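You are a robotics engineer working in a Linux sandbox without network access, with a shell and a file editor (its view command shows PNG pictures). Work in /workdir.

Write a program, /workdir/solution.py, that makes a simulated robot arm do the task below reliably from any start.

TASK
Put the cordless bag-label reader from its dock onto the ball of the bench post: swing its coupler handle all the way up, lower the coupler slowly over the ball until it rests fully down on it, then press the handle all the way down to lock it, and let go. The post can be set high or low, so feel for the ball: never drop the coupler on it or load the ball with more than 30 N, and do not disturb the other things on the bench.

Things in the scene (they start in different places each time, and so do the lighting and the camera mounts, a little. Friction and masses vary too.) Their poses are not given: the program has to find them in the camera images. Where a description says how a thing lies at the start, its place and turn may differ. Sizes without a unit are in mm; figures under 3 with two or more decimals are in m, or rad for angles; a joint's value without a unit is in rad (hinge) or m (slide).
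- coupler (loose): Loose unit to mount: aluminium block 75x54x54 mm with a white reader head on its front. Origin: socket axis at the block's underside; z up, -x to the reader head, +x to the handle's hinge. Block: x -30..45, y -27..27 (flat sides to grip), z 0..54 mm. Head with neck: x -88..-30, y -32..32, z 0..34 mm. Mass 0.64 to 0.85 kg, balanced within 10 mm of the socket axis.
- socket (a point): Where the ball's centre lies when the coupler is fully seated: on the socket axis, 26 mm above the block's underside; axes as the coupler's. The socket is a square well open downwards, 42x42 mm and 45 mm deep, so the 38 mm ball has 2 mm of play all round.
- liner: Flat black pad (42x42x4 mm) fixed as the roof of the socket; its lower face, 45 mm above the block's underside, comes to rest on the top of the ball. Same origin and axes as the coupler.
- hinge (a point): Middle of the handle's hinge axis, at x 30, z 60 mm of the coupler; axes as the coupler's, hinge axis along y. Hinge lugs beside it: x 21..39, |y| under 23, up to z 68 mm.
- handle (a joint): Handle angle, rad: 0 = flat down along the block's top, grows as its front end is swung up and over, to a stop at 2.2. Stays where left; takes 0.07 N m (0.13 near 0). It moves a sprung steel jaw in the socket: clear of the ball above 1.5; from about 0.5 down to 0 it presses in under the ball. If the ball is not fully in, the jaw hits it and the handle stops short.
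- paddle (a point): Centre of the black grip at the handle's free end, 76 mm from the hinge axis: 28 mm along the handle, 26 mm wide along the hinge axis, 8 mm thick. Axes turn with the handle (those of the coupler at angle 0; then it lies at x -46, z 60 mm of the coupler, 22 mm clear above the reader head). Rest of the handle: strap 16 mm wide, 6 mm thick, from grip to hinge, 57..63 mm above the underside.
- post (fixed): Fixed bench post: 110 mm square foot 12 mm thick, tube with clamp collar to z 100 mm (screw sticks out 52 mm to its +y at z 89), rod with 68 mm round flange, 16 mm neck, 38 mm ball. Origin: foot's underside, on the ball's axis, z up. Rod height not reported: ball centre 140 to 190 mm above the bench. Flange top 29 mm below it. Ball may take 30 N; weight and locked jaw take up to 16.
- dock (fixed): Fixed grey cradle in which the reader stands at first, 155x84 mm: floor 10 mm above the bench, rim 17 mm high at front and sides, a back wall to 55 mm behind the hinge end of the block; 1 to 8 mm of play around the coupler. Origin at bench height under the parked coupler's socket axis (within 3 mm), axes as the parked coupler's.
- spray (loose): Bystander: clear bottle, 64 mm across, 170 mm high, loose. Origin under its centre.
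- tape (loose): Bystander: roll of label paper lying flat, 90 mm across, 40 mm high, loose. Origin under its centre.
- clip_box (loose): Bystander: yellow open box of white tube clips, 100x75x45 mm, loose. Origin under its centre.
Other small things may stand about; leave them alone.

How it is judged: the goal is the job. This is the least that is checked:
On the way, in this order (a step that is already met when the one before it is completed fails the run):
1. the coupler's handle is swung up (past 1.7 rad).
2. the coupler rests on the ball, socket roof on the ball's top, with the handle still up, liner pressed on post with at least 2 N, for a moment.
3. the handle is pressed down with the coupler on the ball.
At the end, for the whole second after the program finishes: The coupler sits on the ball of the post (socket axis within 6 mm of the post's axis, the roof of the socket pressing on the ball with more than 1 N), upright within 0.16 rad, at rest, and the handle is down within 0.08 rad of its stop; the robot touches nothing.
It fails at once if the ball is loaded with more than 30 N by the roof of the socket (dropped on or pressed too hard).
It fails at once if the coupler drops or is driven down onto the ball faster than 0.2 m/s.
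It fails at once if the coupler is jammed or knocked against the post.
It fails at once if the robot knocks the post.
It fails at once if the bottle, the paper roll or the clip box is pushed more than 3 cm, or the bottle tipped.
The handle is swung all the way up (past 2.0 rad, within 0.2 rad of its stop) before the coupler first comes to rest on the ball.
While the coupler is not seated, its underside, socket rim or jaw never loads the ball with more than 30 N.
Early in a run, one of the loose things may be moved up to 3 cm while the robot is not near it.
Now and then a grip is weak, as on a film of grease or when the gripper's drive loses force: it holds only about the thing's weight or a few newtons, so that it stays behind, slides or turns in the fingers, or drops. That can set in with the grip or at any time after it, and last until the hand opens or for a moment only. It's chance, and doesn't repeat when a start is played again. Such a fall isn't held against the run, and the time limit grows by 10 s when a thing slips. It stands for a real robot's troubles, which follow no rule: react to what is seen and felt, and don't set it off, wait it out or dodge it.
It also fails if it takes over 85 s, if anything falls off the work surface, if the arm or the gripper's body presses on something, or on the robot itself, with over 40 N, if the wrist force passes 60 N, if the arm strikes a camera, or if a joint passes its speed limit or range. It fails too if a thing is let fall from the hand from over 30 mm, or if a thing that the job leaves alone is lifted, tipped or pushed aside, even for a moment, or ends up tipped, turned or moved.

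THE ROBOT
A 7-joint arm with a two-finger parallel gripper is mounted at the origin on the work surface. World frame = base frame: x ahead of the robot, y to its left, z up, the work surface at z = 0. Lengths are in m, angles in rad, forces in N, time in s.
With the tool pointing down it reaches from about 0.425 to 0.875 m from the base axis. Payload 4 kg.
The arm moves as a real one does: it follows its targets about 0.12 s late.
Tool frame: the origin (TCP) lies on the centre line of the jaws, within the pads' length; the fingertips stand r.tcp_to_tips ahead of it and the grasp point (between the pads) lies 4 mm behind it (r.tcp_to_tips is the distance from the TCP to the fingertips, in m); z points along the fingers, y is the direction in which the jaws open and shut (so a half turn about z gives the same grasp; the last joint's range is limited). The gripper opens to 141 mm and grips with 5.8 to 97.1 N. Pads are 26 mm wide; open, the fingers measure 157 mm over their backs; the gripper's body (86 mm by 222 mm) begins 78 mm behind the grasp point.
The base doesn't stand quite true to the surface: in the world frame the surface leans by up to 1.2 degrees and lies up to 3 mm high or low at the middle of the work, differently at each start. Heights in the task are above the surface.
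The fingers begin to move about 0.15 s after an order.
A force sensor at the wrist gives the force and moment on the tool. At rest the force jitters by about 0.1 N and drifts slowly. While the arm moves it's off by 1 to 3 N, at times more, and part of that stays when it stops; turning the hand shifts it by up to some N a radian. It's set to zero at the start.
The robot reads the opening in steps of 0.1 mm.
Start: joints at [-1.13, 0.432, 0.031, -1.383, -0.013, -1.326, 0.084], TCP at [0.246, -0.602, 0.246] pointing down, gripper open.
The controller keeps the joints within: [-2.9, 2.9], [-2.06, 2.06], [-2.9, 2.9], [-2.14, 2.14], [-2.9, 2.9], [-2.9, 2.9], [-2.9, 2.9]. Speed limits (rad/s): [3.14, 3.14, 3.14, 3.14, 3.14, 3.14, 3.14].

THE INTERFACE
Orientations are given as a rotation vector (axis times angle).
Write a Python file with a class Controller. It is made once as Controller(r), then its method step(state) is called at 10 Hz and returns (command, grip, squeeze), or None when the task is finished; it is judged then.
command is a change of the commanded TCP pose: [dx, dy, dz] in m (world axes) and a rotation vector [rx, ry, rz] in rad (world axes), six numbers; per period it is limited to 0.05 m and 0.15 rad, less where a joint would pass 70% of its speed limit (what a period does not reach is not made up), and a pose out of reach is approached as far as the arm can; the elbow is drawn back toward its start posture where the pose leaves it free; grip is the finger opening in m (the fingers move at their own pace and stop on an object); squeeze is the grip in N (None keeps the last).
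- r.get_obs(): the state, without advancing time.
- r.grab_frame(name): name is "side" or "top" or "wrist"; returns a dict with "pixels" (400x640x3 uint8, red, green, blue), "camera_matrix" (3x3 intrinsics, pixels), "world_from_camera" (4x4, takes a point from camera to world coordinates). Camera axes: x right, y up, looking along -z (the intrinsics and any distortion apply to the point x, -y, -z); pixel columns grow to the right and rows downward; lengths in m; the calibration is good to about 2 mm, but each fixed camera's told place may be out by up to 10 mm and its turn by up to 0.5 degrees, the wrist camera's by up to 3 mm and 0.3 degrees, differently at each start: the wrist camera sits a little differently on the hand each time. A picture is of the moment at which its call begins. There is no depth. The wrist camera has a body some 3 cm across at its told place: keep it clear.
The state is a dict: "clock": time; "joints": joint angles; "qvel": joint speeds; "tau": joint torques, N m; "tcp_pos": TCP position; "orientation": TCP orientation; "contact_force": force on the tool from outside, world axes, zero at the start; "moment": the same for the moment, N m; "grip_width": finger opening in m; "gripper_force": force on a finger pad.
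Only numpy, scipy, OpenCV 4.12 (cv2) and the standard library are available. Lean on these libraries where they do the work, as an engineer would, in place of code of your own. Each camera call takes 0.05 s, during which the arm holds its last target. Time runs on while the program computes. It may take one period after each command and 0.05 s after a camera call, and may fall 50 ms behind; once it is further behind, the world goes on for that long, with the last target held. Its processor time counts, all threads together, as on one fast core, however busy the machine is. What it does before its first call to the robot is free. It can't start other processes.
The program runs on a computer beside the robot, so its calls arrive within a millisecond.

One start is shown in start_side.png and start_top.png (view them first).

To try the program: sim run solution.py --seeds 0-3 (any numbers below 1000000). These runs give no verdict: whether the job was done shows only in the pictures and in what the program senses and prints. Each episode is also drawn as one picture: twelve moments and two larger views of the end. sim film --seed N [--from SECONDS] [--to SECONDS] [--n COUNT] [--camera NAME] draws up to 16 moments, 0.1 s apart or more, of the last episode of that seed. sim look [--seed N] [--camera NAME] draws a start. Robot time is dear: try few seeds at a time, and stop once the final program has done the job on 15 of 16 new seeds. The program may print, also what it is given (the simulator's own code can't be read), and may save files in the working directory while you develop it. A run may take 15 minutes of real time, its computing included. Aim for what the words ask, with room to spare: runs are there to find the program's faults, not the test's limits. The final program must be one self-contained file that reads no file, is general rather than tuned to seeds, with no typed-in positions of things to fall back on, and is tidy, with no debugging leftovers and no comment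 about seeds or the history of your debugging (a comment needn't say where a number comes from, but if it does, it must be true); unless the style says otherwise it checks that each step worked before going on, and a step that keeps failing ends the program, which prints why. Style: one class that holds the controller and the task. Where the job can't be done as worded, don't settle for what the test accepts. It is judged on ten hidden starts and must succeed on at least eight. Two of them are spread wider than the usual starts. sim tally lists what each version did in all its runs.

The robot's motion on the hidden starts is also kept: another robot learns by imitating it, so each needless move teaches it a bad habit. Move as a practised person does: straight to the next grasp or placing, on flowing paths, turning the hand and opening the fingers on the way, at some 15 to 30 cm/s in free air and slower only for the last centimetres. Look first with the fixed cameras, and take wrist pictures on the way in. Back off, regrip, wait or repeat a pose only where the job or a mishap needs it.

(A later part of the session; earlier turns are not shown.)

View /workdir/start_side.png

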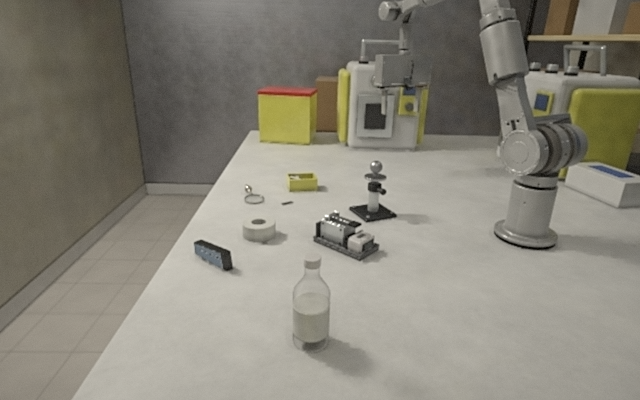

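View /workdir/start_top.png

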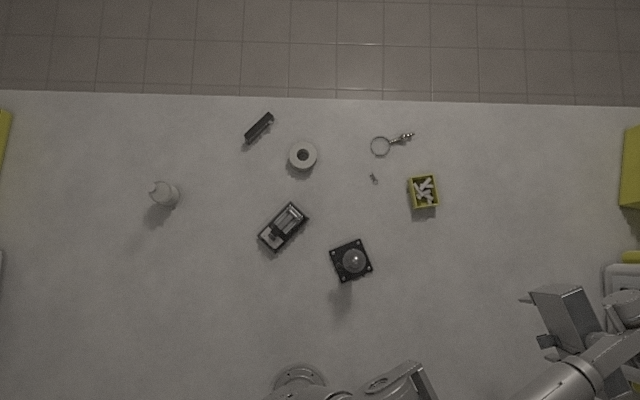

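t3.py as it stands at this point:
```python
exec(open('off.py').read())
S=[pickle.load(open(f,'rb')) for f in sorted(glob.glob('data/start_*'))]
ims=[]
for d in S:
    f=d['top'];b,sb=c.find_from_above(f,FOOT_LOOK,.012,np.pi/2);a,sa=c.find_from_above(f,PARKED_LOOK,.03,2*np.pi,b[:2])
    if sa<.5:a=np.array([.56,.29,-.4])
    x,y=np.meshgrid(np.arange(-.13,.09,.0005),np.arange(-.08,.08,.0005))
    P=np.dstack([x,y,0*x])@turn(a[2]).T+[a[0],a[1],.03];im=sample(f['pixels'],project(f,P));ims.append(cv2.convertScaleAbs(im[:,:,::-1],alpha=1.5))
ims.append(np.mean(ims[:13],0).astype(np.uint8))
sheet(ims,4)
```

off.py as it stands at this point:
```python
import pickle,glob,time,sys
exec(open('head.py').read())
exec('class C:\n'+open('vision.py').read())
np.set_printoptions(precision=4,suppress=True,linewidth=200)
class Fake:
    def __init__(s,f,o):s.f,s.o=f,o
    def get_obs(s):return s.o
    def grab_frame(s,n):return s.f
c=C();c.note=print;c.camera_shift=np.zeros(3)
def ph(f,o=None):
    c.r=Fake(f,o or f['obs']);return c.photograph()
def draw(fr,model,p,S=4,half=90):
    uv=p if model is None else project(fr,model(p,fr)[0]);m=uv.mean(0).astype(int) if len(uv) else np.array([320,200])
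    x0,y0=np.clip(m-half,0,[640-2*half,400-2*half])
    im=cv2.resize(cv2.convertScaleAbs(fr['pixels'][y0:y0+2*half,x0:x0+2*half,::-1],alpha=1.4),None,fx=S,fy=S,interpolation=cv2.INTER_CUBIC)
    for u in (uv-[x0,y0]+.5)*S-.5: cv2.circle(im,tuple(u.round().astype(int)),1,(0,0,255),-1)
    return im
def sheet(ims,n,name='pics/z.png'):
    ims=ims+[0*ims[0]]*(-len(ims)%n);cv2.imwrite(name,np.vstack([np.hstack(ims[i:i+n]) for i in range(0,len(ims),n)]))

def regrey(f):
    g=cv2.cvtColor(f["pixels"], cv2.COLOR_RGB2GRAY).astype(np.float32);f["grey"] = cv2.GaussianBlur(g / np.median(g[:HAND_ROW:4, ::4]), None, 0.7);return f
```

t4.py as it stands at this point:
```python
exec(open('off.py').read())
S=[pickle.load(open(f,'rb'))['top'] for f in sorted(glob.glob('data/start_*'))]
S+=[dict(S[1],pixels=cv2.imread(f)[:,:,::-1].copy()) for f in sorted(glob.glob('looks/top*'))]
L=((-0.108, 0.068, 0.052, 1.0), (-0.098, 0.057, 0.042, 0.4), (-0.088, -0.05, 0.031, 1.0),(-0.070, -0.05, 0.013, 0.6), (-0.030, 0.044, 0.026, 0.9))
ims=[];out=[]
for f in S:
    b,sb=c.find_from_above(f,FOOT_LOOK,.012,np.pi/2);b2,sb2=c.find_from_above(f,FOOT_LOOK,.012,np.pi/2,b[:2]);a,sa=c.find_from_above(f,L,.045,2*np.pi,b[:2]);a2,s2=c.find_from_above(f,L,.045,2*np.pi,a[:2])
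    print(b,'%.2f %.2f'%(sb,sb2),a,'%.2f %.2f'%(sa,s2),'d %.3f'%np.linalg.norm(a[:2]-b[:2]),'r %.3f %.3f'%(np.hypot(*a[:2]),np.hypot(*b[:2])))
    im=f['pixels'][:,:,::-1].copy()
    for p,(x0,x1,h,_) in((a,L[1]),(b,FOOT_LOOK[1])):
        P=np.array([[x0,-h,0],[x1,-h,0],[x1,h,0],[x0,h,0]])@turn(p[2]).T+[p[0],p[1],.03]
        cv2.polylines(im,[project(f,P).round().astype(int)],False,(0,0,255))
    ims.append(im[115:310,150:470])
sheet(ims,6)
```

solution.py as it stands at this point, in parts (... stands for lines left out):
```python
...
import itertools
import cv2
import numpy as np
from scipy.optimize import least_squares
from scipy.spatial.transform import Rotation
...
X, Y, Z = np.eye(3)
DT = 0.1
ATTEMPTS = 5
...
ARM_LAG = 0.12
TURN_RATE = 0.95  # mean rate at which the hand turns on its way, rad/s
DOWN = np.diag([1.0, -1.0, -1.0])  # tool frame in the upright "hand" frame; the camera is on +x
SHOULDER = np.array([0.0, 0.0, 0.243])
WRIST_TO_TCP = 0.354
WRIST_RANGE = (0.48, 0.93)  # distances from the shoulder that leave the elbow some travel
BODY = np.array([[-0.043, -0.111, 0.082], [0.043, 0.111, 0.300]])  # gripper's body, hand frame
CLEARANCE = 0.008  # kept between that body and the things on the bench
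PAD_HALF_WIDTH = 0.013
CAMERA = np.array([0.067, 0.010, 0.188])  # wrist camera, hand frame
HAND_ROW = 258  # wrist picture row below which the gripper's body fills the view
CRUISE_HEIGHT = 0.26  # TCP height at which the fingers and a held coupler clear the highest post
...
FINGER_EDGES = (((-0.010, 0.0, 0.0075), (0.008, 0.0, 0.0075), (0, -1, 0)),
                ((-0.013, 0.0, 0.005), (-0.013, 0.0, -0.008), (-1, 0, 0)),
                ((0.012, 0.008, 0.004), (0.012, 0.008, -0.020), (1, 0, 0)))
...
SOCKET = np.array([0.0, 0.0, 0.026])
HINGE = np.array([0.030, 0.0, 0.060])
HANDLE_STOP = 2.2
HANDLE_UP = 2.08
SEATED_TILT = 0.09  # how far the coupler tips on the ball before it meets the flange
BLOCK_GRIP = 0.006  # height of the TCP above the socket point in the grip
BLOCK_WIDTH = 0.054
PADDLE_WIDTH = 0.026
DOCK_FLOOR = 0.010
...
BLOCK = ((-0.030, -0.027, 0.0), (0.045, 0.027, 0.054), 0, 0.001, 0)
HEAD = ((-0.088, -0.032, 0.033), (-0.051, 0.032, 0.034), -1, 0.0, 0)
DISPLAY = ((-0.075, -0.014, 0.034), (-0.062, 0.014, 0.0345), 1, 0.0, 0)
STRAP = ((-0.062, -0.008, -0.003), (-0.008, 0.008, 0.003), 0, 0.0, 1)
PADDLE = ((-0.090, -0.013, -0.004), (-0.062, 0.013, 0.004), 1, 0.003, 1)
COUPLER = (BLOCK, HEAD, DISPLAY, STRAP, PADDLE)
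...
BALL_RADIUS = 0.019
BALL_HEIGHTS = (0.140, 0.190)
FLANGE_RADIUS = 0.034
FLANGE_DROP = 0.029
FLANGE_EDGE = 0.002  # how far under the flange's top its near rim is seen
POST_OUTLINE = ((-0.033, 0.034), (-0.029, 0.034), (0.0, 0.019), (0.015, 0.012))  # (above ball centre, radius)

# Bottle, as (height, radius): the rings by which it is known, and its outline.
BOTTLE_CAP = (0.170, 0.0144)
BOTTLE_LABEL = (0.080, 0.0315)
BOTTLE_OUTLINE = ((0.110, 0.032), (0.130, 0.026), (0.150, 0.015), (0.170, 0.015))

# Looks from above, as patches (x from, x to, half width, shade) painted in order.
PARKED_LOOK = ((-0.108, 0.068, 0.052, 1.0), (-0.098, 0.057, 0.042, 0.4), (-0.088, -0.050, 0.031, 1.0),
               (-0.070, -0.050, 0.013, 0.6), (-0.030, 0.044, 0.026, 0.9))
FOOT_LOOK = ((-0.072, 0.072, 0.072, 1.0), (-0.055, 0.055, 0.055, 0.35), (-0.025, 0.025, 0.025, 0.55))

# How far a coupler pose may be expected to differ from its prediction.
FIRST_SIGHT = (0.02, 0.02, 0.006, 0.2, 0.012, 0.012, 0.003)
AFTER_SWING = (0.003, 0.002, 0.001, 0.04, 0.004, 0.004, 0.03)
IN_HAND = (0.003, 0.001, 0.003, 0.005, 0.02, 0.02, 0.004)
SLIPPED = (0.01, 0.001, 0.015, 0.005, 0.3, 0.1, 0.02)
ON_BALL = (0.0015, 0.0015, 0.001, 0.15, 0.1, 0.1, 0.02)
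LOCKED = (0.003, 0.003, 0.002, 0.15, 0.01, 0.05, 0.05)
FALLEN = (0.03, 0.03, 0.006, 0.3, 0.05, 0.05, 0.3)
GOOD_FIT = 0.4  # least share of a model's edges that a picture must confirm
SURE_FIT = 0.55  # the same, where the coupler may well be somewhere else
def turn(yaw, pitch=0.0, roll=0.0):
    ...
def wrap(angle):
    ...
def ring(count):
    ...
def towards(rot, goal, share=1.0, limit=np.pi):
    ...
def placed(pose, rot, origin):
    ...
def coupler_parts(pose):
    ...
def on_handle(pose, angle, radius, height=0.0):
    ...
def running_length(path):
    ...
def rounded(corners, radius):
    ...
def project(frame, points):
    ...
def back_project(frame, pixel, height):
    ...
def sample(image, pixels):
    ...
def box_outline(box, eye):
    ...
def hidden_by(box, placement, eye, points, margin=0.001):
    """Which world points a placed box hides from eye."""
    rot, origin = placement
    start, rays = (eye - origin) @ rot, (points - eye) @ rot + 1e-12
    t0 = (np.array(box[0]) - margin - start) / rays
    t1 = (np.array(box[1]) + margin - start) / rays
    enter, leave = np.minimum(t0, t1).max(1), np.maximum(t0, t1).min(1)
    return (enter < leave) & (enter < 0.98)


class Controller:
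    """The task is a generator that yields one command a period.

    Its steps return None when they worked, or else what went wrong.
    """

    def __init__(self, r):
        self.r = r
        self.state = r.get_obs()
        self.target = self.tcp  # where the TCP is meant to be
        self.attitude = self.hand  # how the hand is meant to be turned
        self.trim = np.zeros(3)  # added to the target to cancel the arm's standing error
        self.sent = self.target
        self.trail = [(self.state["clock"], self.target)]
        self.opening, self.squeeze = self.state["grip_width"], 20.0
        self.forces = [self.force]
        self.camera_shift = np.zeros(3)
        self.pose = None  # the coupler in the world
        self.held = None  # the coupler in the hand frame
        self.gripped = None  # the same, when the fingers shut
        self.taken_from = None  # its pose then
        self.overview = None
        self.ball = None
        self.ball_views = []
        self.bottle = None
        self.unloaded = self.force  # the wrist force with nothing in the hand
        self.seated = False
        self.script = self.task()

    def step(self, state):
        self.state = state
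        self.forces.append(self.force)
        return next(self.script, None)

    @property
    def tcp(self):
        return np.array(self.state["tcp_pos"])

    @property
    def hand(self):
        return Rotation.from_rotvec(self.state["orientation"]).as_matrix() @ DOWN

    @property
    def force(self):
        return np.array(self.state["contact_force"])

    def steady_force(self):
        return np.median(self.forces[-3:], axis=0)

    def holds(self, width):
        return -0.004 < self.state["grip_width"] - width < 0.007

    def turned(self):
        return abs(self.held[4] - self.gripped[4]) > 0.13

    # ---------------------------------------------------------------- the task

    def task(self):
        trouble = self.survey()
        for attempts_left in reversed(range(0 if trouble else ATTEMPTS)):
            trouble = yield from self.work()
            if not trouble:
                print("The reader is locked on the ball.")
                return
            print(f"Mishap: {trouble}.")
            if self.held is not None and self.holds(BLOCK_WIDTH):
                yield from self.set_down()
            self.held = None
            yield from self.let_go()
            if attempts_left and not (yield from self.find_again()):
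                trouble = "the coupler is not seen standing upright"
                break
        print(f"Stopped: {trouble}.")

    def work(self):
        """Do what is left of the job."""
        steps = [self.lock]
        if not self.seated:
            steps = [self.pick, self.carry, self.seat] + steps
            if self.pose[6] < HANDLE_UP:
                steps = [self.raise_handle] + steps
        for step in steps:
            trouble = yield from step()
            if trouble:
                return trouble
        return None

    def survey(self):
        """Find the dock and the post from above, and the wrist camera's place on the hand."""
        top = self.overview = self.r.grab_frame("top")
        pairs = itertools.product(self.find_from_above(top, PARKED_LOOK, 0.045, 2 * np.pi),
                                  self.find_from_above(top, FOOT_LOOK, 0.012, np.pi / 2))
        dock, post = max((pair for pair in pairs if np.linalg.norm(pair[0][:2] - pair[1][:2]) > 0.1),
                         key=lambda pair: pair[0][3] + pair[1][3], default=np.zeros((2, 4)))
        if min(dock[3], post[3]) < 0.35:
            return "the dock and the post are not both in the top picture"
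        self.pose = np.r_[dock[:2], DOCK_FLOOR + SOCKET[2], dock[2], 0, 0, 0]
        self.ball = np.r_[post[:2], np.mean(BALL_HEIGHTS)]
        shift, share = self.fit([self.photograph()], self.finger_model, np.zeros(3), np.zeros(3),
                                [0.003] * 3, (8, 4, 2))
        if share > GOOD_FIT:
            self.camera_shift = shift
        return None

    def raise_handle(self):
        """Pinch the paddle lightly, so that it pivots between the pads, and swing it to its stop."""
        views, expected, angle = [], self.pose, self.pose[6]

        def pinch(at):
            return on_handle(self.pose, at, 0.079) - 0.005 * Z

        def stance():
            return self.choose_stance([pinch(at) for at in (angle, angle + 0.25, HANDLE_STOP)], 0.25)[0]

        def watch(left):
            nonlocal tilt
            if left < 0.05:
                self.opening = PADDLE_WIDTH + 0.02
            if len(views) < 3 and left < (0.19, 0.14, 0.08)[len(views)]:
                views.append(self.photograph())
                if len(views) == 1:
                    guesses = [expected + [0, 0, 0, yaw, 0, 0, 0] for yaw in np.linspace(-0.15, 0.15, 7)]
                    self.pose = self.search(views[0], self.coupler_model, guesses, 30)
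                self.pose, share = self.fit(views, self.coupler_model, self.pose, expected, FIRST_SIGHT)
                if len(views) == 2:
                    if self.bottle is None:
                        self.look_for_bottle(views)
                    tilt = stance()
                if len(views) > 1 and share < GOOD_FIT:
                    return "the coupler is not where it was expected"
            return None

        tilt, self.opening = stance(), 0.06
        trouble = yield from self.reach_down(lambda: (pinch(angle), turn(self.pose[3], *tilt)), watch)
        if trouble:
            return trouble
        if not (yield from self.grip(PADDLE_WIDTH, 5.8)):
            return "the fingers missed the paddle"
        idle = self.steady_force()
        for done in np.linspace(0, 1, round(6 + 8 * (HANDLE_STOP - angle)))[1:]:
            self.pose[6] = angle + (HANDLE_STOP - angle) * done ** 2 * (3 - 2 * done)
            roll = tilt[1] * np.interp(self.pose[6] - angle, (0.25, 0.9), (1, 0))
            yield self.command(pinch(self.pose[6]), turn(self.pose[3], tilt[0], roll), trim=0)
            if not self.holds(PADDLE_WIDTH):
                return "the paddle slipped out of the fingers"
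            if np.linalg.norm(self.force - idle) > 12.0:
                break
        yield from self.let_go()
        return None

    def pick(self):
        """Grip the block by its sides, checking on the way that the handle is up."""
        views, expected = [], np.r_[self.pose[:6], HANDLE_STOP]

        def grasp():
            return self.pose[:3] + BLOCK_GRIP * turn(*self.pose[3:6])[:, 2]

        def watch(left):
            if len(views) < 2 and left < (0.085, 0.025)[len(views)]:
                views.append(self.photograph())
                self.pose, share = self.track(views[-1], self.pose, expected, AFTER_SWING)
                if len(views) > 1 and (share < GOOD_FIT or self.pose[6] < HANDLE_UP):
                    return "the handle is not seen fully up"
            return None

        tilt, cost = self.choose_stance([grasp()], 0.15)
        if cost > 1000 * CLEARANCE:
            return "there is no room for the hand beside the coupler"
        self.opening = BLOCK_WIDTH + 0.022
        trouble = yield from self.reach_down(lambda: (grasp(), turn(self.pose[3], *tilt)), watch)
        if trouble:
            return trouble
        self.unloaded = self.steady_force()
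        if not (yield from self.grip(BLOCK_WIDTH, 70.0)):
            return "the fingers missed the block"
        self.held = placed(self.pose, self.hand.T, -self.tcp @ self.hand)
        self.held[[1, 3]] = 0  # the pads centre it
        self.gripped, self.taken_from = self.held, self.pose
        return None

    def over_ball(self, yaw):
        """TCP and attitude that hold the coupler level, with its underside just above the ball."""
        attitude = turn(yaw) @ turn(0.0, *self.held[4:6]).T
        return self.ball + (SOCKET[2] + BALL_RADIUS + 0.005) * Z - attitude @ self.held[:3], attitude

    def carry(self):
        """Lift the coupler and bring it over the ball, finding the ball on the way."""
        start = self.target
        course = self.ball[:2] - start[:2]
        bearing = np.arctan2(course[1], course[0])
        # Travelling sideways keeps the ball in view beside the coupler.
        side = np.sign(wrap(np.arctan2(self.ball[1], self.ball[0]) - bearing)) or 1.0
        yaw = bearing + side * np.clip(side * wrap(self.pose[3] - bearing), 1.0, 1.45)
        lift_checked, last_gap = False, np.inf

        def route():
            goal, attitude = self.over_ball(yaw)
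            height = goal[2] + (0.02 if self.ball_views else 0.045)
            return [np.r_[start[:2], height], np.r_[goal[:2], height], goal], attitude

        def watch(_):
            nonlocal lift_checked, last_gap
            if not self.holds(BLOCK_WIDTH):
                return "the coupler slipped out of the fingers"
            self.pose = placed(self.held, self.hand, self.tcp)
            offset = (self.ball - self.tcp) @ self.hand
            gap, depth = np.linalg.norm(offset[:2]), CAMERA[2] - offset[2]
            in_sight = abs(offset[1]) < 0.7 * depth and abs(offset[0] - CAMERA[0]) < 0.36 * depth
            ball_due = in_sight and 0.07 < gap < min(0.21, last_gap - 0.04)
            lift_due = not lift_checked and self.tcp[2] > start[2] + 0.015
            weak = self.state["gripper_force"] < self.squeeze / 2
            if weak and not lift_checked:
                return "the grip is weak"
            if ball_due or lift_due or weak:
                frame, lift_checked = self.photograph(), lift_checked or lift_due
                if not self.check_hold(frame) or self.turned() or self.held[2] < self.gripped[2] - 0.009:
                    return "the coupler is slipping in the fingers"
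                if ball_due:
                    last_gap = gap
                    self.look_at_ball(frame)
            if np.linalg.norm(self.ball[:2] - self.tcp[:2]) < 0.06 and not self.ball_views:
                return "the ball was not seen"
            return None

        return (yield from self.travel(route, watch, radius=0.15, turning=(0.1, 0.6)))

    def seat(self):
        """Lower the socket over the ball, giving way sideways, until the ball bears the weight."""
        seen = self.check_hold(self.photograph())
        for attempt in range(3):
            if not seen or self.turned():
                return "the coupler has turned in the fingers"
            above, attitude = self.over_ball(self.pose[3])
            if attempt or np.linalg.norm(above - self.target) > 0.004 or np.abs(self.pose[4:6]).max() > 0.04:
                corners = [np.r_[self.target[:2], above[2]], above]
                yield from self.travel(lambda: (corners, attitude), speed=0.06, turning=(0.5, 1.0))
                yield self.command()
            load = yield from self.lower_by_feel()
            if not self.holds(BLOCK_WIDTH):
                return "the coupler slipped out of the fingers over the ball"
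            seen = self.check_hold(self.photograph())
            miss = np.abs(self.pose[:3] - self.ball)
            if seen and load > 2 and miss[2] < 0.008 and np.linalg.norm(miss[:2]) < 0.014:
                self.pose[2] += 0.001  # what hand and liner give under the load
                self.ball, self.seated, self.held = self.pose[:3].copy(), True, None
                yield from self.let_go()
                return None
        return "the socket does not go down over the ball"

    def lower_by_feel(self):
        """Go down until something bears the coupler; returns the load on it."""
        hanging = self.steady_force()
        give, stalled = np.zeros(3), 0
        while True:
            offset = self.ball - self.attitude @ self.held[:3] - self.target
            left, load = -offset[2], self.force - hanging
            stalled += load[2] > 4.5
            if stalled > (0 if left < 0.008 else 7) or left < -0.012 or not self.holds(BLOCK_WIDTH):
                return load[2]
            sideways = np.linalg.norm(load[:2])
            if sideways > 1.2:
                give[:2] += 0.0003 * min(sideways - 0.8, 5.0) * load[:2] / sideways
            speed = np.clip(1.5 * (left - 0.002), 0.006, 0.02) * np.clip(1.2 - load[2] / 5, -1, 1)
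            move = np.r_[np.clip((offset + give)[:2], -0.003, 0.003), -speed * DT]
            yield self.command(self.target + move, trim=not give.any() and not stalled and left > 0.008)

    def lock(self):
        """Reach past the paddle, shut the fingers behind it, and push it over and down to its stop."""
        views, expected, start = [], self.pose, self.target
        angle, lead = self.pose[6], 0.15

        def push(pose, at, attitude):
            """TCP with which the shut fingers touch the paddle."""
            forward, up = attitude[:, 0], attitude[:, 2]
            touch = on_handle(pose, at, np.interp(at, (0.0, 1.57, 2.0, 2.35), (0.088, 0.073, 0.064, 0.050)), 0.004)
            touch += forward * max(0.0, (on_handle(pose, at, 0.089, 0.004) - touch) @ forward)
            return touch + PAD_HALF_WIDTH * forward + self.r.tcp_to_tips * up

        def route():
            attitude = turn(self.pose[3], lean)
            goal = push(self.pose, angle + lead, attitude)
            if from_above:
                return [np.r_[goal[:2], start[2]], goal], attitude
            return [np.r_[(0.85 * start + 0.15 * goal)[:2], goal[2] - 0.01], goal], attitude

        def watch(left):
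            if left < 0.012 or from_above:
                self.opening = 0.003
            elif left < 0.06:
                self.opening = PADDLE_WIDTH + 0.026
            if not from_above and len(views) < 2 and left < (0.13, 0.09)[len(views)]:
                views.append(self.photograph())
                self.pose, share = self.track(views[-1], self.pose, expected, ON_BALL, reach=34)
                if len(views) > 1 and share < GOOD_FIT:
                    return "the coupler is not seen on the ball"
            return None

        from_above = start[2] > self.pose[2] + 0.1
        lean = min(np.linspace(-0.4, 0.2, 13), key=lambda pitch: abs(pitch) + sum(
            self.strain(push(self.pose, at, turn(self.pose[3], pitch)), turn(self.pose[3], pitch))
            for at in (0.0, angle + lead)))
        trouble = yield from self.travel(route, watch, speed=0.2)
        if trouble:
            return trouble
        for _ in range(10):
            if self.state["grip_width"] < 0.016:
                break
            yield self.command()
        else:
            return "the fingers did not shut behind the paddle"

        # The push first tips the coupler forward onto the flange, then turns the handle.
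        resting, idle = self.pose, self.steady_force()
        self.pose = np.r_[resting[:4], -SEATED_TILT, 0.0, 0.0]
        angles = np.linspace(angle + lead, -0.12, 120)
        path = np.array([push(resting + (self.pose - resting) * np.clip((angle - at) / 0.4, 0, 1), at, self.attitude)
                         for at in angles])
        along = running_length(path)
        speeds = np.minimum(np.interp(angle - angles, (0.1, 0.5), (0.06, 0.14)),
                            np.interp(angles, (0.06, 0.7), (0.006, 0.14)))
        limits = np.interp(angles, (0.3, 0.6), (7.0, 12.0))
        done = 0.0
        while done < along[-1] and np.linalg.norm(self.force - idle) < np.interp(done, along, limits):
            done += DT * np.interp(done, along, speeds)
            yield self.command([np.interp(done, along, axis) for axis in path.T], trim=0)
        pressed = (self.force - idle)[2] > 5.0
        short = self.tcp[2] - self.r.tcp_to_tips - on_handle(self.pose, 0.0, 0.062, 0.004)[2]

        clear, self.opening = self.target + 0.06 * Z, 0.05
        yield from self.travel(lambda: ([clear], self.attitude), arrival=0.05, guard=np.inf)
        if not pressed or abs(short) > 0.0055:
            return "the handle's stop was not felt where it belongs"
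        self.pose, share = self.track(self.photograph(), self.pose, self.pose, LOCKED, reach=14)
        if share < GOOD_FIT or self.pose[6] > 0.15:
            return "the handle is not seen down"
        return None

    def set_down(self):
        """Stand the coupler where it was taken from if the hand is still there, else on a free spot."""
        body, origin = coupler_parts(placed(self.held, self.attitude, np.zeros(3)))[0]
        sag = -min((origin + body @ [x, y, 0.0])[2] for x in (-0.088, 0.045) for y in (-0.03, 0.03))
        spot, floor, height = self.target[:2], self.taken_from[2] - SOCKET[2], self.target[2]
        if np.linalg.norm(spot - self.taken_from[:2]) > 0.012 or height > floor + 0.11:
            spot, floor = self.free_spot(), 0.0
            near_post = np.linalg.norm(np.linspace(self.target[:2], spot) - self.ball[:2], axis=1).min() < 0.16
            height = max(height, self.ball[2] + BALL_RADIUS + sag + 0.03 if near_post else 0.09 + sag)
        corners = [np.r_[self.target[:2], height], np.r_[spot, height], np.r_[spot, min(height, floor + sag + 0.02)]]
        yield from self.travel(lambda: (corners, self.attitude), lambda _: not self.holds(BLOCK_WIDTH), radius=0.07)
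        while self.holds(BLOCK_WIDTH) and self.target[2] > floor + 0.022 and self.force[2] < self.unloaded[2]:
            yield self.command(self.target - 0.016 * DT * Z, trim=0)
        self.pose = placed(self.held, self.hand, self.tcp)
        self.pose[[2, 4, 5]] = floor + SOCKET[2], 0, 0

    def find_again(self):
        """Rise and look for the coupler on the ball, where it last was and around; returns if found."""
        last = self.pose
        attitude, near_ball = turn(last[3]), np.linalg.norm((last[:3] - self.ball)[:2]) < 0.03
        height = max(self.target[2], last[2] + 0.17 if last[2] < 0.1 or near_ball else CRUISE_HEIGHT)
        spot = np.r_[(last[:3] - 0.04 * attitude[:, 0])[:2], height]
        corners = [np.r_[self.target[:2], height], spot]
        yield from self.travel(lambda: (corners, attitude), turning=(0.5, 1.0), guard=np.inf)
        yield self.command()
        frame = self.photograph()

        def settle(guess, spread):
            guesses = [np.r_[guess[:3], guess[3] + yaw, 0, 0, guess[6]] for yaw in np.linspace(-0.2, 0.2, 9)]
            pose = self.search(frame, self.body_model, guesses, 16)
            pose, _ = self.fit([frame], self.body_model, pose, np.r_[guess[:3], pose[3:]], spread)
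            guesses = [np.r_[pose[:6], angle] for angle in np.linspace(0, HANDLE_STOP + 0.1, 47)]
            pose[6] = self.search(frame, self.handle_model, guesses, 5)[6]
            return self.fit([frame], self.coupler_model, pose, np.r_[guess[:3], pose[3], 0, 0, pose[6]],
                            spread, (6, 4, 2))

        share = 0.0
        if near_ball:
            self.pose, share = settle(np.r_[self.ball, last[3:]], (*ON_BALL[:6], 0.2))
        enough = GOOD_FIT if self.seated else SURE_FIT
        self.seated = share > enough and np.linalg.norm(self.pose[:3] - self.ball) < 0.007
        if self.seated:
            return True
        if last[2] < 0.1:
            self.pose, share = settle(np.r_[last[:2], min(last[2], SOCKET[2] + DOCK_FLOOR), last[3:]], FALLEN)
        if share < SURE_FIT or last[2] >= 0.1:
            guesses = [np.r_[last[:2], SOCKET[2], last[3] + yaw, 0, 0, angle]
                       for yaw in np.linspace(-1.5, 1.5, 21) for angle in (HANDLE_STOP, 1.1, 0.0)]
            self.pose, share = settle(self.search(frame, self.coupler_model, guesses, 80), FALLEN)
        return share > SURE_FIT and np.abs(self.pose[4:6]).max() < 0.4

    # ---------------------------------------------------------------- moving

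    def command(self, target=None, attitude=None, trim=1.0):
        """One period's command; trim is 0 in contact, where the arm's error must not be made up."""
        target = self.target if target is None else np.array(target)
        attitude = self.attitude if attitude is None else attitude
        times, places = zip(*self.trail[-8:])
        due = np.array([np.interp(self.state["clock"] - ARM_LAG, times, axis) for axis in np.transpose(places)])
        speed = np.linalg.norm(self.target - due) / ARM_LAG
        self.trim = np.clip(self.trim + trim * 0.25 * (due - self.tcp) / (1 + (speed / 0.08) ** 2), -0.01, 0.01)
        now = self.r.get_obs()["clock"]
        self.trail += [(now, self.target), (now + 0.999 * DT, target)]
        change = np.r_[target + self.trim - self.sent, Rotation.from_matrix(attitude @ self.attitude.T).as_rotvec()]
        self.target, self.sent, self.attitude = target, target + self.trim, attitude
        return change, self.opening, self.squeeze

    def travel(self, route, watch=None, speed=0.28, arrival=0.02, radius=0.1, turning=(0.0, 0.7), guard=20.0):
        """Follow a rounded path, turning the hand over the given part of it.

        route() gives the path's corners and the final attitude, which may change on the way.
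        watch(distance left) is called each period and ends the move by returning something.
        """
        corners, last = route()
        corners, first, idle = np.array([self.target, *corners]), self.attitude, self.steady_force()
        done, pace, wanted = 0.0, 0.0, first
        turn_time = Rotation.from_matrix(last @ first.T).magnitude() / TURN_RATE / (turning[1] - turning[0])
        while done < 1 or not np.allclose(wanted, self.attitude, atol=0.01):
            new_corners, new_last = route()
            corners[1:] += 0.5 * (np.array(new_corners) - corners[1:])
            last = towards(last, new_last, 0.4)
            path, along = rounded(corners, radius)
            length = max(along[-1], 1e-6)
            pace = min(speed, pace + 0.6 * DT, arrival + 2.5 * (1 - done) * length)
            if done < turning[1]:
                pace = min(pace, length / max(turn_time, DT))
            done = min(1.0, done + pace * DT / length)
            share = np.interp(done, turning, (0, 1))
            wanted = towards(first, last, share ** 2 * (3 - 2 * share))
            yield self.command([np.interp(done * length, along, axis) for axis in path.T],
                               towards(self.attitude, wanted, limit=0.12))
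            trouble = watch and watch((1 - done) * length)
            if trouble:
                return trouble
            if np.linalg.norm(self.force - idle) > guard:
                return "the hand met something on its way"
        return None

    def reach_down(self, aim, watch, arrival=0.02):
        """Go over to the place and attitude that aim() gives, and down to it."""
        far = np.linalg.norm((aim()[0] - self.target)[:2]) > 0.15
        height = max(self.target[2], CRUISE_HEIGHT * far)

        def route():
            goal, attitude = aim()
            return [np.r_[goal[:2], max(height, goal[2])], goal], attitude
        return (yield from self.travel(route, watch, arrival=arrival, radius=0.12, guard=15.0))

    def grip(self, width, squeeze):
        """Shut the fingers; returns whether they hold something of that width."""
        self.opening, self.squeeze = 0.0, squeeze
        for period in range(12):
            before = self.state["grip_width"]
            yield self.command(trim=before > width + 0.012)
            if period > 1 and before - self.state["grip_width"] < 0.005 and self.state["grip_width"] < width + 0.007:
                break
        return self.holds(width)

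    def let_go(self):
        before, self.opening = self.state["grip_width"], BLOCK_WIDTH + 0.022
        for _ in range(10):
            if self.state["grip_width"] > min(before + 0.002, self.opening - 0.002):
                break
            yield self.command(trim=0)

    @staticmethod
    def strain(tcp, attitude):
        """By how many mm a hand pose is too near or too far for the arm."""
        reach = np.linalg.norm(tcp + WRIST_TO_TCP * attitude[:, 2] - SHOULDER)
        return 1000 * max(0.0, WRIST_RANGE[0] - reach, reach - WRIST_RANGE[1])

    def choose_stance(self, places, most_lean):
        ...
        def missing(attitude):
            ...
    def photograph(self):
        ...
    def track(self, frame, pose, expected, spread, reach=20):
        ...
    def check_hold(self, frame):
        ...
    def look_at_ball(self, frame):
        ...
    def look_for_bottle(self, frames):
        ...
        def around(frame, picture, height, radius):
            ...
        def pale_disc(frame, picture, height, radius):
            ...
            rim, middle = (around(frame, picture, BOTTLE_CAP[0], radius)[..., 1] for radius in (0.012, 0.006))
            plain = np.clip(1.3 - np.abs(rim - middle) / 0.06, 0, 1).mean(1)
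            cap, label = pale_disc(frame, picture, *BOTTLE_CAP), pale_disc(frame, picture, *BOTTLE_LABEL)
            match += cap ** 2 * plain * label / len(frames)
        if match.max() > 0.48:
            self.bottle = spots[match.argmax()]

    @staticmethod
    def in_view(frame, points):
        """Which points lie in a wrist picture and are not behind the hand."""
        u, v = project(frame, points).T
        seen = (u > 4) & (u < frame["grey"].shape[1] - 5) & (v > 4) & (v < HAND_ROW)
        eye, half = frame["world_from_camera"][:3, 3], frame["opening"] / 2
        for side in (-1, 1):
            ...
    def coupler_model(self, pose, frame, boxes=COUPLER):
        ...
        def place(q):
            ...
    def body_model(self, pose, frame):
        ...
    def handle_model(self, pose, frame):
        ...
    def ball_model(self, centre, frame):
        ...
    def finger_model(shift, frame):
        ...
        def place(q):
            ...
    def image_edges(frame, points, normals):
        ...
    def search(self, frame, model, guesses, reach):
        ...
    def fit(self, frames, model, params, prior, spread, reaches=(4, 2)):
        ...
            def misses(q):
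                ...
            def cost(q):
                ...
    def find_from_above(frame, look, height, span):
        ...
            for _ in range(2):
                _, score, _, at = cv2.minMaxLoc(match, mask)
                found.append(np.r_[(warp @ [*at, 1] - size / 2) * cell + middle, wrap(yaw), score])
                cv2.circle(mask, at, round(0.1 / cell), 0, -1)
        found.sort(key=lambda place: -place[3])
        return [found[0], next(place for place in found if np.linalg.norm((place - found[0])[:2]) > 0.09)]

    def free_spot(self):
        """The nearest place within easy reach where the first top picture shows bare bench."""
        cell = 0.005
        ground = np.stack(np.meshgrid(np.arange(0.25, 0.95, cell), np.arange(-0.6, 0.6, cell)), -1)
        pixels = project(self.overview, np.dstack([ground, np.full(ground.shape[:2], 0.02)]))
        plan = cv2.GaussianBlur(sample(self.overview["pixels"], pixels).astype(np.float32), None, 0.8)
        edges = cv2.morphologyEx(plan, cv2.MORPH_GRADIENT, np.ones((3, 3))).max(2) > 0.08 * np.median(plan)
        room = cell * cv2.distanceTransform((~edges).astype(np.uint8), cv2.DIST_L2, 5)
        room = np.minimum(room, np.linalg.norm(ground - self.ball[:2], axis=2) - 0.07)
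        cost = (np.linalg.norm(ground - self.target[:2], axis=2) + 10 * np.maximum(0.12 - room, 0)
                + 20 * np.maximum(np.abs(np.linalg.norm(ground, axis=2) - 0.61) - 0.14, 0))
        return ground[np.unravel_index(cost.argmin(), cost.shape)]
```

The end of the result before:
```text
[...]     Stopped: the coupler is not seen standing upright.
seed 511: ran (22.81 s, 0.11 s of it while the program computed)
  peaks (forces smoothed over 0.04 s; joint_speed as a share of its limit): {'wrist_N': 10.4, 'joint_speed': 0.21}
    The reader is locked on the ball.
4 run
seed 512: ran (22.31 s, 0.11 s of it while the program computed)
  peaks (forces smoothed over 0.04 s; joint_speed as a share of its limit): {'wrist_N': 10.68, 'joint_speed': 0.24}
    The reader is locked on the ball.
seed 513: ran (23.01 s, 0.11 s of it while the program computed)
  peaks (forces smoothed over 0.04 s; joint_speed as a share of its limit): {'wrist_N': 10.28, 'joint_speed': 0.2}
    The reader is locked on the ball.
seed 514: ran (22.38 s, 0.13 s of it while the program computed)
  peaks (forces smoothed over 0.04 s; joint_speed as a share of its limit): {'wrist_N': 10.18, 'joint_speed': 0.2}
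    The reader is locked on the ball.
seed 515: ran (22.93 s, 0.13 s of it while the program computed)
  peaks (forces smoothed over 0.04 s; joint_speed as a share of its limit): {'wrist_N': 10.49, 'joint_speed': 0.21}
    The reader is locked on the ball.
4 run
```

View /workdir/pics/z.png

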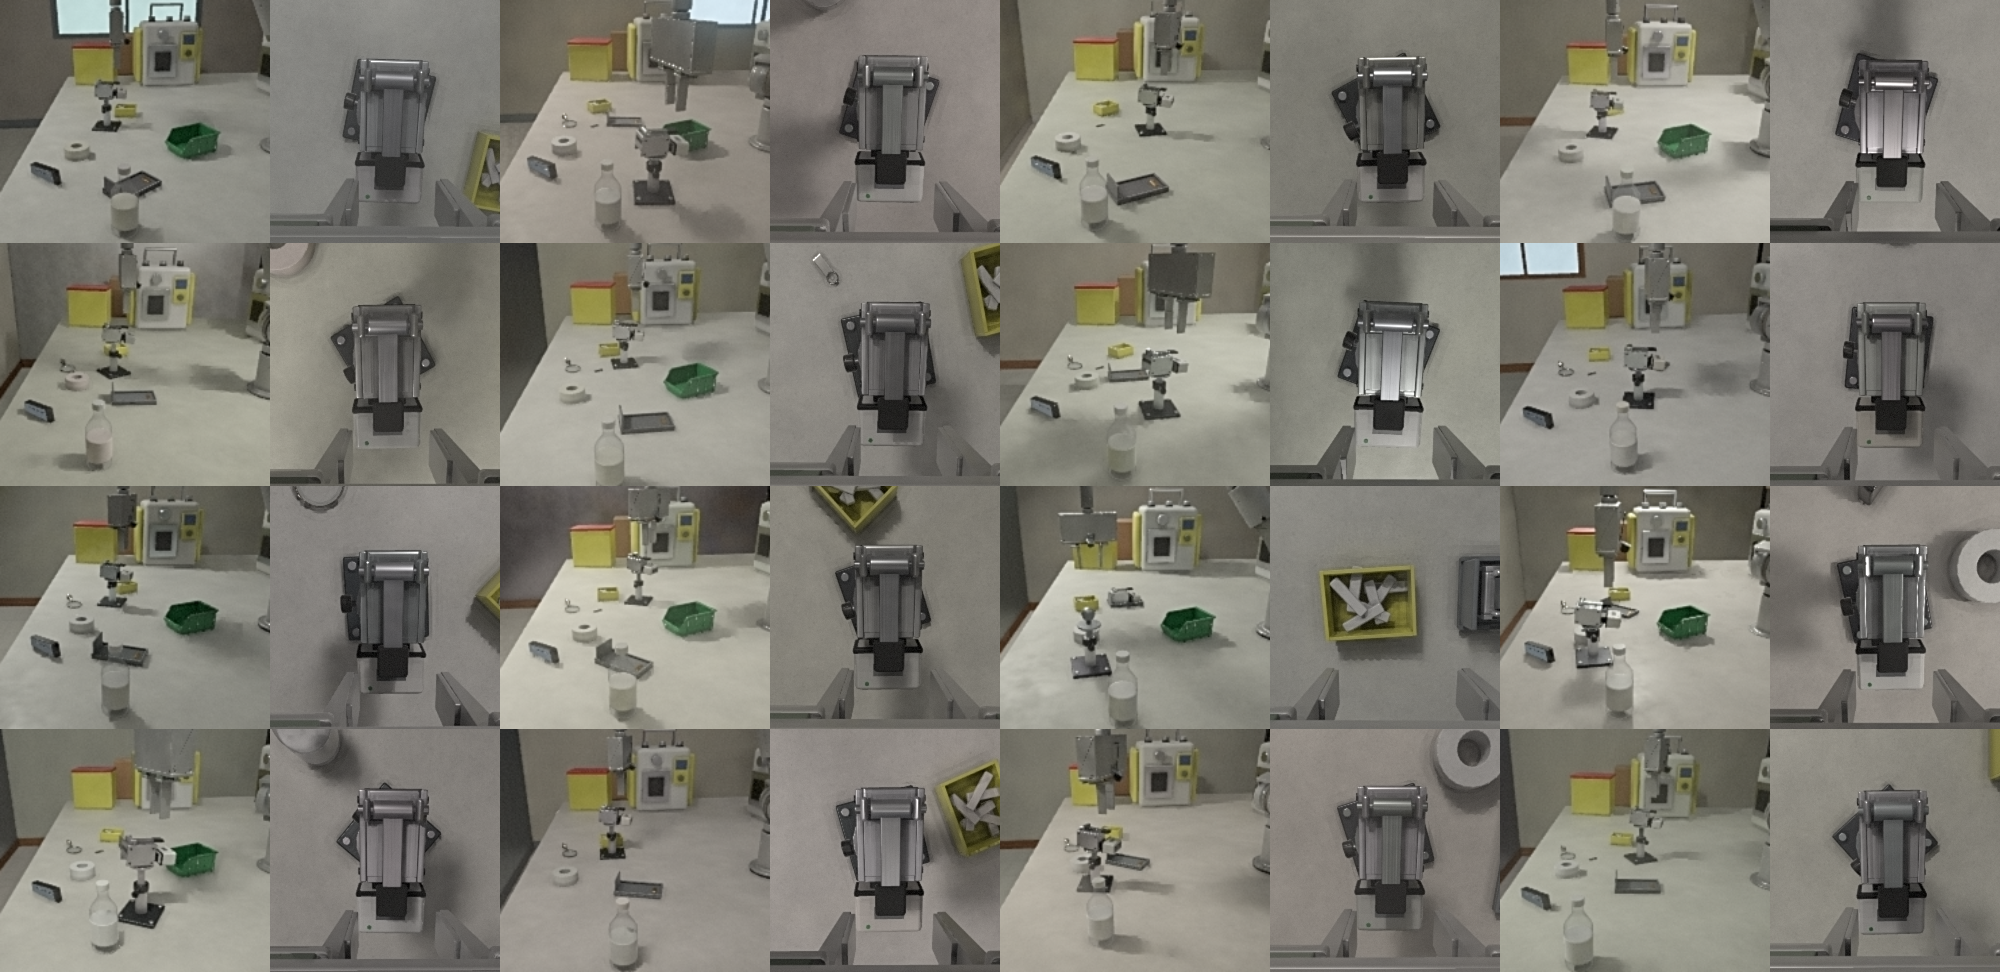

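```bash
cd /workdir; cp solution.py v1_solution.py; sim run dev.py --seeds 502 | grep "seed\|Mishap\|locked"; for s in 510 $(seq 500 509) $(seq 511 515) $(seq 140 199); do p=$(sim look --seed $s --camera top | awk '/picture/{print $2}'); mv $p looks/top_$s.png; done
cat > t14.py <<'E'
exec(open('off.py').read())
S=pickle.load(open(sorted(glob.glob('data/start_*'))[1],'rb'))['top']
f=dict(S,pixels=cv2.imread('looks/top_510.png')[:,:,::-1].copy())
print(c.find_from_above(f,PARKED_LOOK,.045,2*np.pi),c.find_from_above(f,FOOT_LOOK,.012,np.pi/2))
cv2.imwrite('pics/z.png',cv2.resize(cv2.convertScaleAbs(f['pixels'][120:300,200:480,::-1],alpha=1.4),None,fx=5,fy=5,interpolation=cv2.INTER_CUBIC))
E
python3 t14.py
```

View /workdir/pics/z.png

```text
seed 502: ran (24.47 s, 0.07 s of it while the program computed)
    The reader is locked on the ball.
seed 502 drawn, picture: /workdir/pics/film_78_502.png
[array([ 0.5541, -0.3307,  0.2856,  0.4465]), array([ 0.6747, -0.2794, -1.428 ,  0.4383])] [array([0.6731, 0.2094, 0.1428, 0.7858]), array([ 0.6939, -0.2813,  0.2856,  0.62  ])]
```

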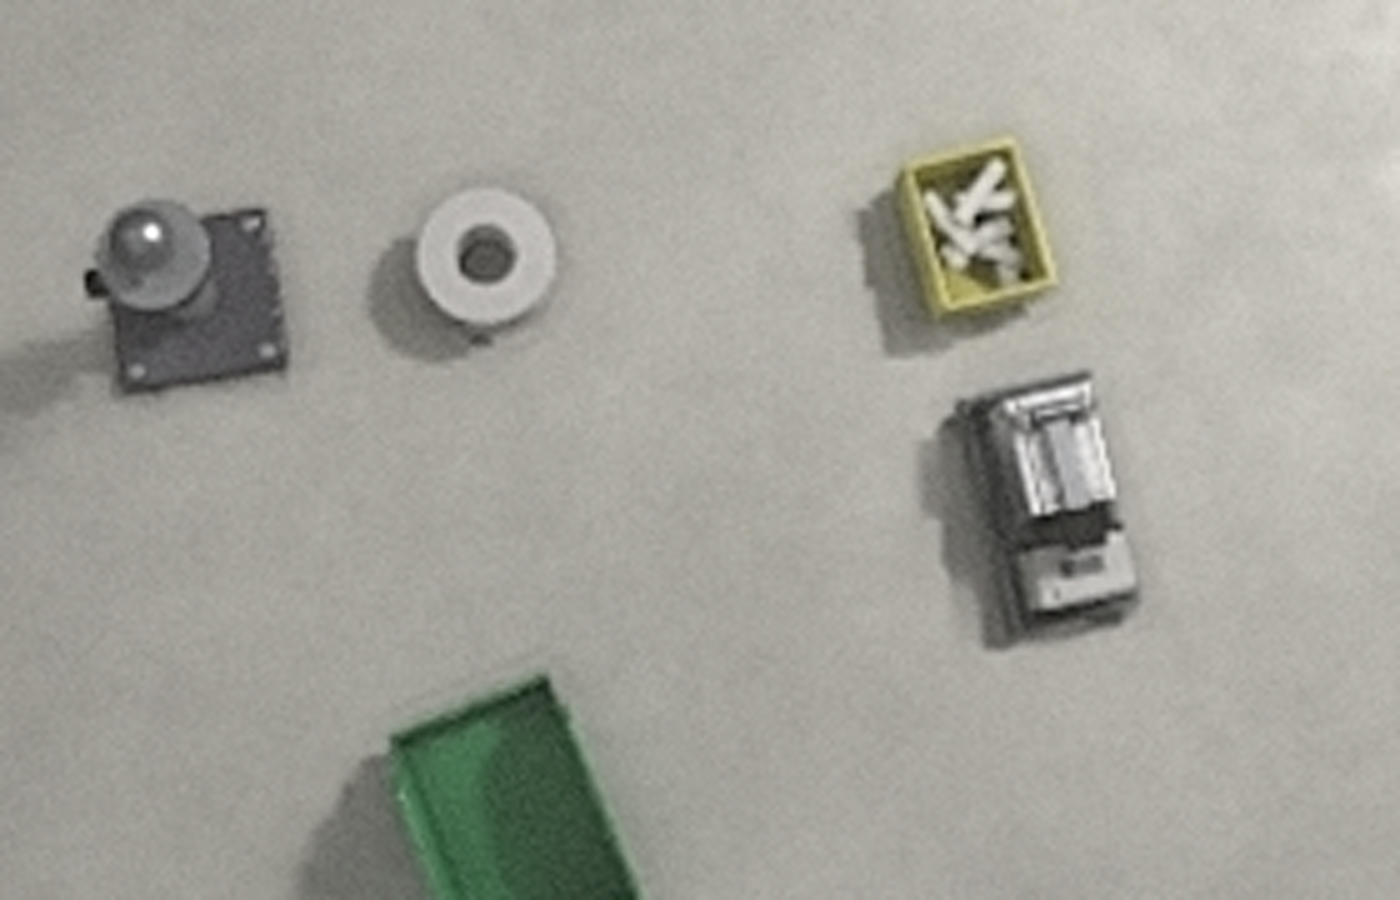

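```bash
cd /workdir; python3 - <<'E'
h=open('head.py').read()
a=h.index("# Looks from above");b=h.index("# How far a coupler")
h=h[:a]+'''# Looks from above, as blocks (x from, x to, half width, height, shade) painted in order on the
# bench, whose shade is 1.
PARKED_LOOK = ((-0.098, 0.057, 0.042, 0.017, 0.4), (-0.088, -0.050, 0.031, 0.044, 1.0),
               (-0.070, -0.050, 0.013, 0.044, 0.6), (-0.030, 0.044, 0.026, 0.064, 0.9))
FOOT_LOOK = ((-0.055, 0.055, 0.055, 0.012, 0.35), (-0.025, 0.025, 0.025, 0.135, 0.55))
LOOK_BORDER = 0.012  # bare bench that belongs to a look

'''+h[b:]
open('head.py','w').write(h)
v=open('vision.py').read()
a=v.index("    @staticmethod\n    def find_from_above");b=v.index("    def free_spot")
v=v[:a]+'''    def find_from_above(self, frame, look, height, span):
        """Likely places of a look in the top picture, as (x, y, yaw, match).

        A flat pattern slid over the picture's plan at the given height proposes them.
        """
        colour = frame["pixels"]
        shades = cv2.add(colour.max(2), 2 * np.minimum(np.ptp(colour, axis=2), 127))  # coloured counts as pale
        shades = np.minimum(shades / np.maximum(cv2.medianBlur(shades, 91), 1), 1).astype(np.float32)
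        cell, size, middle = 0.004, 300, np.array([0.58, 0.0])
        axis = (np.arange(size) - size / 2) * cell
        ground = np.stack(np.meshgrid(axis, axis), -1) + middle
        plan = sample(shades, project(frame, np.dstack([ground, np.full((size, size), height)])))
        allowed = ((ground[..., 0] > 0.3) & (np.linalg.norm(ground, axis=2) < 0.88)).astype(np.uint8)
        x0, x1, half = np.add(look[0][:3], (-LOOK_BORDER, LOOK_BORDER, LOOK_BORDER))
        x, y = np.meshgrid(np.arange(x0, x1, cell / 4), np.arange(-half, half, cell / 4))
        pattern = np.ones(x.shape, np.float32)
        for start, end, width, _, shade in look:
            pattern[(x > start) & (x < end) & (np.abs(y) < width)] = shade
        pattern = cv2.resize(pattern, None, fx=0.25, fy=0.25, interpolation=cv2.INTER_AREA)
        proposals, flags = [], cv2.INTER_LINEAR | cv2.WARP_INVERSE_MAP
        for yaw in np.arange(0, span, np.pi / 22):
            rot = turn(yaw)[:2, :2]
            warp = np.c_[rot, size / 2 - rot @ [size / 2, size / 2]]
            turned = cv2.warpAffine(plan, warp, (size, size), flags=flags, borderMode=cv2.BORDER_REFLECT)
            match = cv2.matchTemplate(turned, pattern, cv2.TM_CCOEFF_NORMED)
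            warp[:, 2] += rot @ (np.array([-x0, half]) / cell - 0.5)
            mask = cv2.warpAffine(allowed, warp, match.shape[::-1], flags=flags)
            for _ in range(3):
                _, score, _, at = cv2.minMaxLoc(match, mask)
                proposals.append((score, *((warp @ [*at, 1] - size / 2) * cell + middle), wrap(yaw)))
                cv2.circle(mask, at, round(0.06 / cell), 0, -1)
        return [self.match_look(frame, shades, look, place[1:]) for place in sorted(proposals)[-24:]]

    @staticmethod
    def match_look(frame, shades, look, place):
        """Draw a look in perspective at a place and match it nearby; returns (x, y, yaw, match)."""
        radius, slack, fine = 44, 6, 4
        origin, rot = np.r_[place[:2], 0.0], turn(place[2])
        middle = np.rint(project(frame, origin))

        def face(x0, x1, half, height):
            corners = np.array([[x0, -half, height], [x1, -half, height], [x1, half, height], [x0, half, height]])
            return np.rint((project(frame, origin + corners @ rot.T) - middle + radius + 0.5) * fine - 0.5).astype(int)

        side = 2 * radius + 1
        drawing, mask = np.ones((side * fine,) * 2, np.float32), np.zeros((side * fine,) * 2, np.float32)
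        for x0, x1, half, height, shade in look:
            cv2.fillConvexPoly(drawing, face(x0, x1, half, height), shade)
            cv2.fillConvexPoly(mask, face(x0 - LOOK_BORDER, x1 + LOOK_BORDER, half + LOOK_BORDER, height), 1.0)
        drawing, mask = (cv2.resize(image, (side, side), interpolation=cv2.INTER_AREA) for image in (drawing, mask))
        window = cv2.getRectSubPix(shades, (side + 2 * slack,) * 2, tuple(middle))
        match = cv2.matchTemplate(window, drawing, cv2.TM_CCOEFF_NORMED, mask=np.rint(mask))
        _, score, _, at = cv2.minMaxLoc(np.nan_to_num(match, posinf=0.0, neginf=0.0))
        return np.r_[back_project(frame, project(frame, origin) + at - slack, 0.0)[:2], place[2], score]

'''+v[b:]
open('vision.py','w').write(v)
E
cat > t15.py <<'E'
exec(open('off.py').read())
import importlib.util as U
sp=U.spec_from_file_location('v1','v1_solution.py');v1=U.module_from_spec(sp);sp.loader.exec_module(v1)
S=[pickle.load(open(f,'rb'))['top'] for f in sorted(glob.glob('data/start_*'))];N=['s']*len(S)
for f in sorted(glob.glob('looks/top*')):S.append(dict(S[1],pixels=cv2.imread(f)[:,:,::-1].copy()));N.append(f[10:13])
def best(D,P): return max((p for p in itertools.product(D,P) if np.linalg.norm(p[0][:2]-p[1][:2])>.1),key=lambda p:p[0][3]+p[1][3])
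R=[]
for n,f in zip(N,S):
    t=time.process_time();D,P=c.find_from_above(f,PARKED_LOOK,.045,2*np.pi),c.find_from_above(f,FOOT_LOOK,.012,np.pi/2);a,b=best(D,P);t=time.process_time()-t
    a0,b0=best(v1.Controller.find_from_above(f,v1.PARKED_LOOK,.045,2*np.pi),v1.Controller.find_from_above(f,v1.FOOT_LOOK,.012,np.pi/2))
    d2=max([d[3] for d in D if np.linalg.norm(d[:2]-b[:2])>.1 and(np.linalg.norm(d[:2]-a[:2])>.04 or abs(wrap(d[2]-a[2]))>.6)]+[0]);p2=max([d[3] for d in P if np.linalg.norm(d[:2]-b[:2])>.05 and np.linalg.norm(d[:2]-a[:2])>.1]+[0])
    R.append((a[3],a[3]-d2,b[3],b[3]-p2,np.linalg.norm(a[:2]-a0[:2]),abs(a[2]-a0[2]),np.linalg.norm(b[:2]-b0[:2]),t))
    if R[-1][1]<.17 or R[-1][3]<.12 or R[-1][4]>.01 or R[-1][6]>.01 or R[-1][5]>.2: print(n,a,b,np.array(R[-1]))
R=np.array(R);print(len(R),R.min(0),R.mean(0),R.max(0),sep='\n')
E
python3 t15.py
```

```text
s [ 0.5963 -0.0819 -0.1428  0.7776] [0.538  0.2929 1.2852 0.8361] [0.7776 0.1684 0.8361 0.3178 0.002  0.     0.0033 0.5455]
101 [0.5634 0.1735 0.2856 0.7942] [ 0.629  -0.207   0.      0.7352] [0.7942 0.1967 0.7352 0.1096 0.0015 0.     0.0014 0.3538]
103 [ 0.5908  0.1113 -0.1428  0.7882] [ 0.6106 -0.1892  0.2856  0.6638] [0.7882 0.1193 0.6638 0.2399 0.0019 0.     0.002  0.3496]
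104 [ 0.6473 -0.0961  0.      0.709 ] [0.5528 0.251  1.1424 0.8436] [0.709  0.1533 0.8436 0.3025 0.0024 0.     0.0014 0.3597]
113 [ 0.6091 -0.2422 -0.1428  0.7927] [0.5443 0.0903 0.4284 0.8528] [0.7927 0.1305 0.8528 0.5159 0.0021 0.     0.0014 0.5877]
124 [0.5109 0.3106 0.5712 0.7044] [ 0.5654 -0.0854  0.714   0.7897] [0.7044 0.1481 0.7897 0.7897 0.006  0.     0.0014 0.3486]
131 [ 0.5903 -0.2771  0.1428  0.7654] [0.5084 0.1994 1.1424 0.8629] [0.7654 0.1253 0.8629 0.425  0.0019 0.     0.0025 0.4288]
136 [ 0.6229 -0.1516 -0.1428  0.7336] [0.5094 0.1606 0.1428 0.759 ] [0.7336 0.0653 0.759  0.3523 0.0028 0.     0.0032 0.3714]
144 [0.616  0.1553 0.     0.759 ] [ 0.4805 -0.2577  0.5712  0.8846] [0.759  0.1189 0.8846 0.3705 0.0057 0.     0.0014 0.3531]
164 [ 0.5552 -0.1192 -0.4284  0.7736] [0.4718 0.0974 1.428  0.7525] [0.7736 0.1236 0.7525 0.2396 0.0012 0.     0.0014 0.4268]
169 [ 0.5703 -0.1155  0.2856  0.7597] [0.4678 0.3092 0.4284 0.8749] [0.7597 0.164  0.8749 0.3152 0.0021 0.     0.002  0.5537]
174 [0.5442 0.2918 0.714  0.6817] [ 0.481  -0.159   0.      0.8686] [0.6817 0.1542 0.8686 0.2918 0.0039 0.1428 0.0032 0.5127]
180 [0.5248 0.104  0.     0.7006] [ 0.4492 -0.2148  1.2852  0.854 ] [0.7006 0.0988 0.854  0.3276 0.0023 0.     0.0014 0.5132]
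190 [ 0.6265 -0.097  -0.2856  0.745 ] [0.618  0.2207 0.1428 0.8302] [0.745  0.1346 0.8302 0.8249 0.0028 0.     0.0014 0.5812]
191 [0.6    0.076  0.     0.7645] [ 0.5691 -0.1986  0.1428  0.7648] [0.7645 0.1643 0.7648 0.2962 0.0017 0.1428 0.0014 0.3824]
194 [ 0.6282 -0.1767 -0.2856  0.7729] [0.6703 0.0906 0.9996 0.8564] [0.7729 0.1227 0.8564 0.8564 0.0028 0.     0.0032 0.6101]
198 [ 0.6724 -0.1397 -0.2856  0.8053] [0.6328 0.2513 1.2852 0.8339] [0.8053 0.1276 0.8339 0.3755 0.0028 0.     0.003  0.5363]
500 [0.6081 0.2204 0.5712 0.7009] [ 0.6525 -0.2862  1.2852  0.8296] [0.7009 0.1514 0.8296 0.8296 0.0009 0.     0.0042 0.5817]
502 [0.5954 0.2841 0.4284 0.6759] [ 0.4756 -0.1438  0.1428  0.835 ] [0.6759 0.1143 0.835  0.4015 0.0028 0.     0.0033 0.5822]
503 [0.5887 0.2749 0.1428 0.7715] [ 0.6582 -0.1845  1.2852  0.8052] [0.7715 0.1163 0.8052 0.8052 0.0052 0.     0.0032 0.5693]
504 [0.5593 0.064  0.     0.7866] [ 0.5904 -0.1919  0.5712  0.7219] [0.7866 0.1556 0.7219 0.2536 0.0024 0.     0.0014 0.5946]
510 [ 0.5549 -0.3327  0.2856  0.6738] [0.6723 0.2083 0.1428 0.7794] [0.6738 0.1545 0.7794 0.2594 0.0021 0.     0.0014 0.3731]
512 [ 0.5383 -0.2447  0.2856  0.7615] [0.5698 0.2843 1.1424 0.5993] [0.7615 0.3384 0.5993 0.3005 0.0015 0.     0.0164 0.4123]
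130
[0.6552 0.0653 0.5993 0.1096 0.0007 0.     0.0003 0.336 ]
[0.7593 0.243  0.8059 0.4997 0.0029 0.0055 0.002  0.4395]
[0.8517 0.5325 0.8846 0.8835 0.0061 0.1428 0.0164 0.6105]
```

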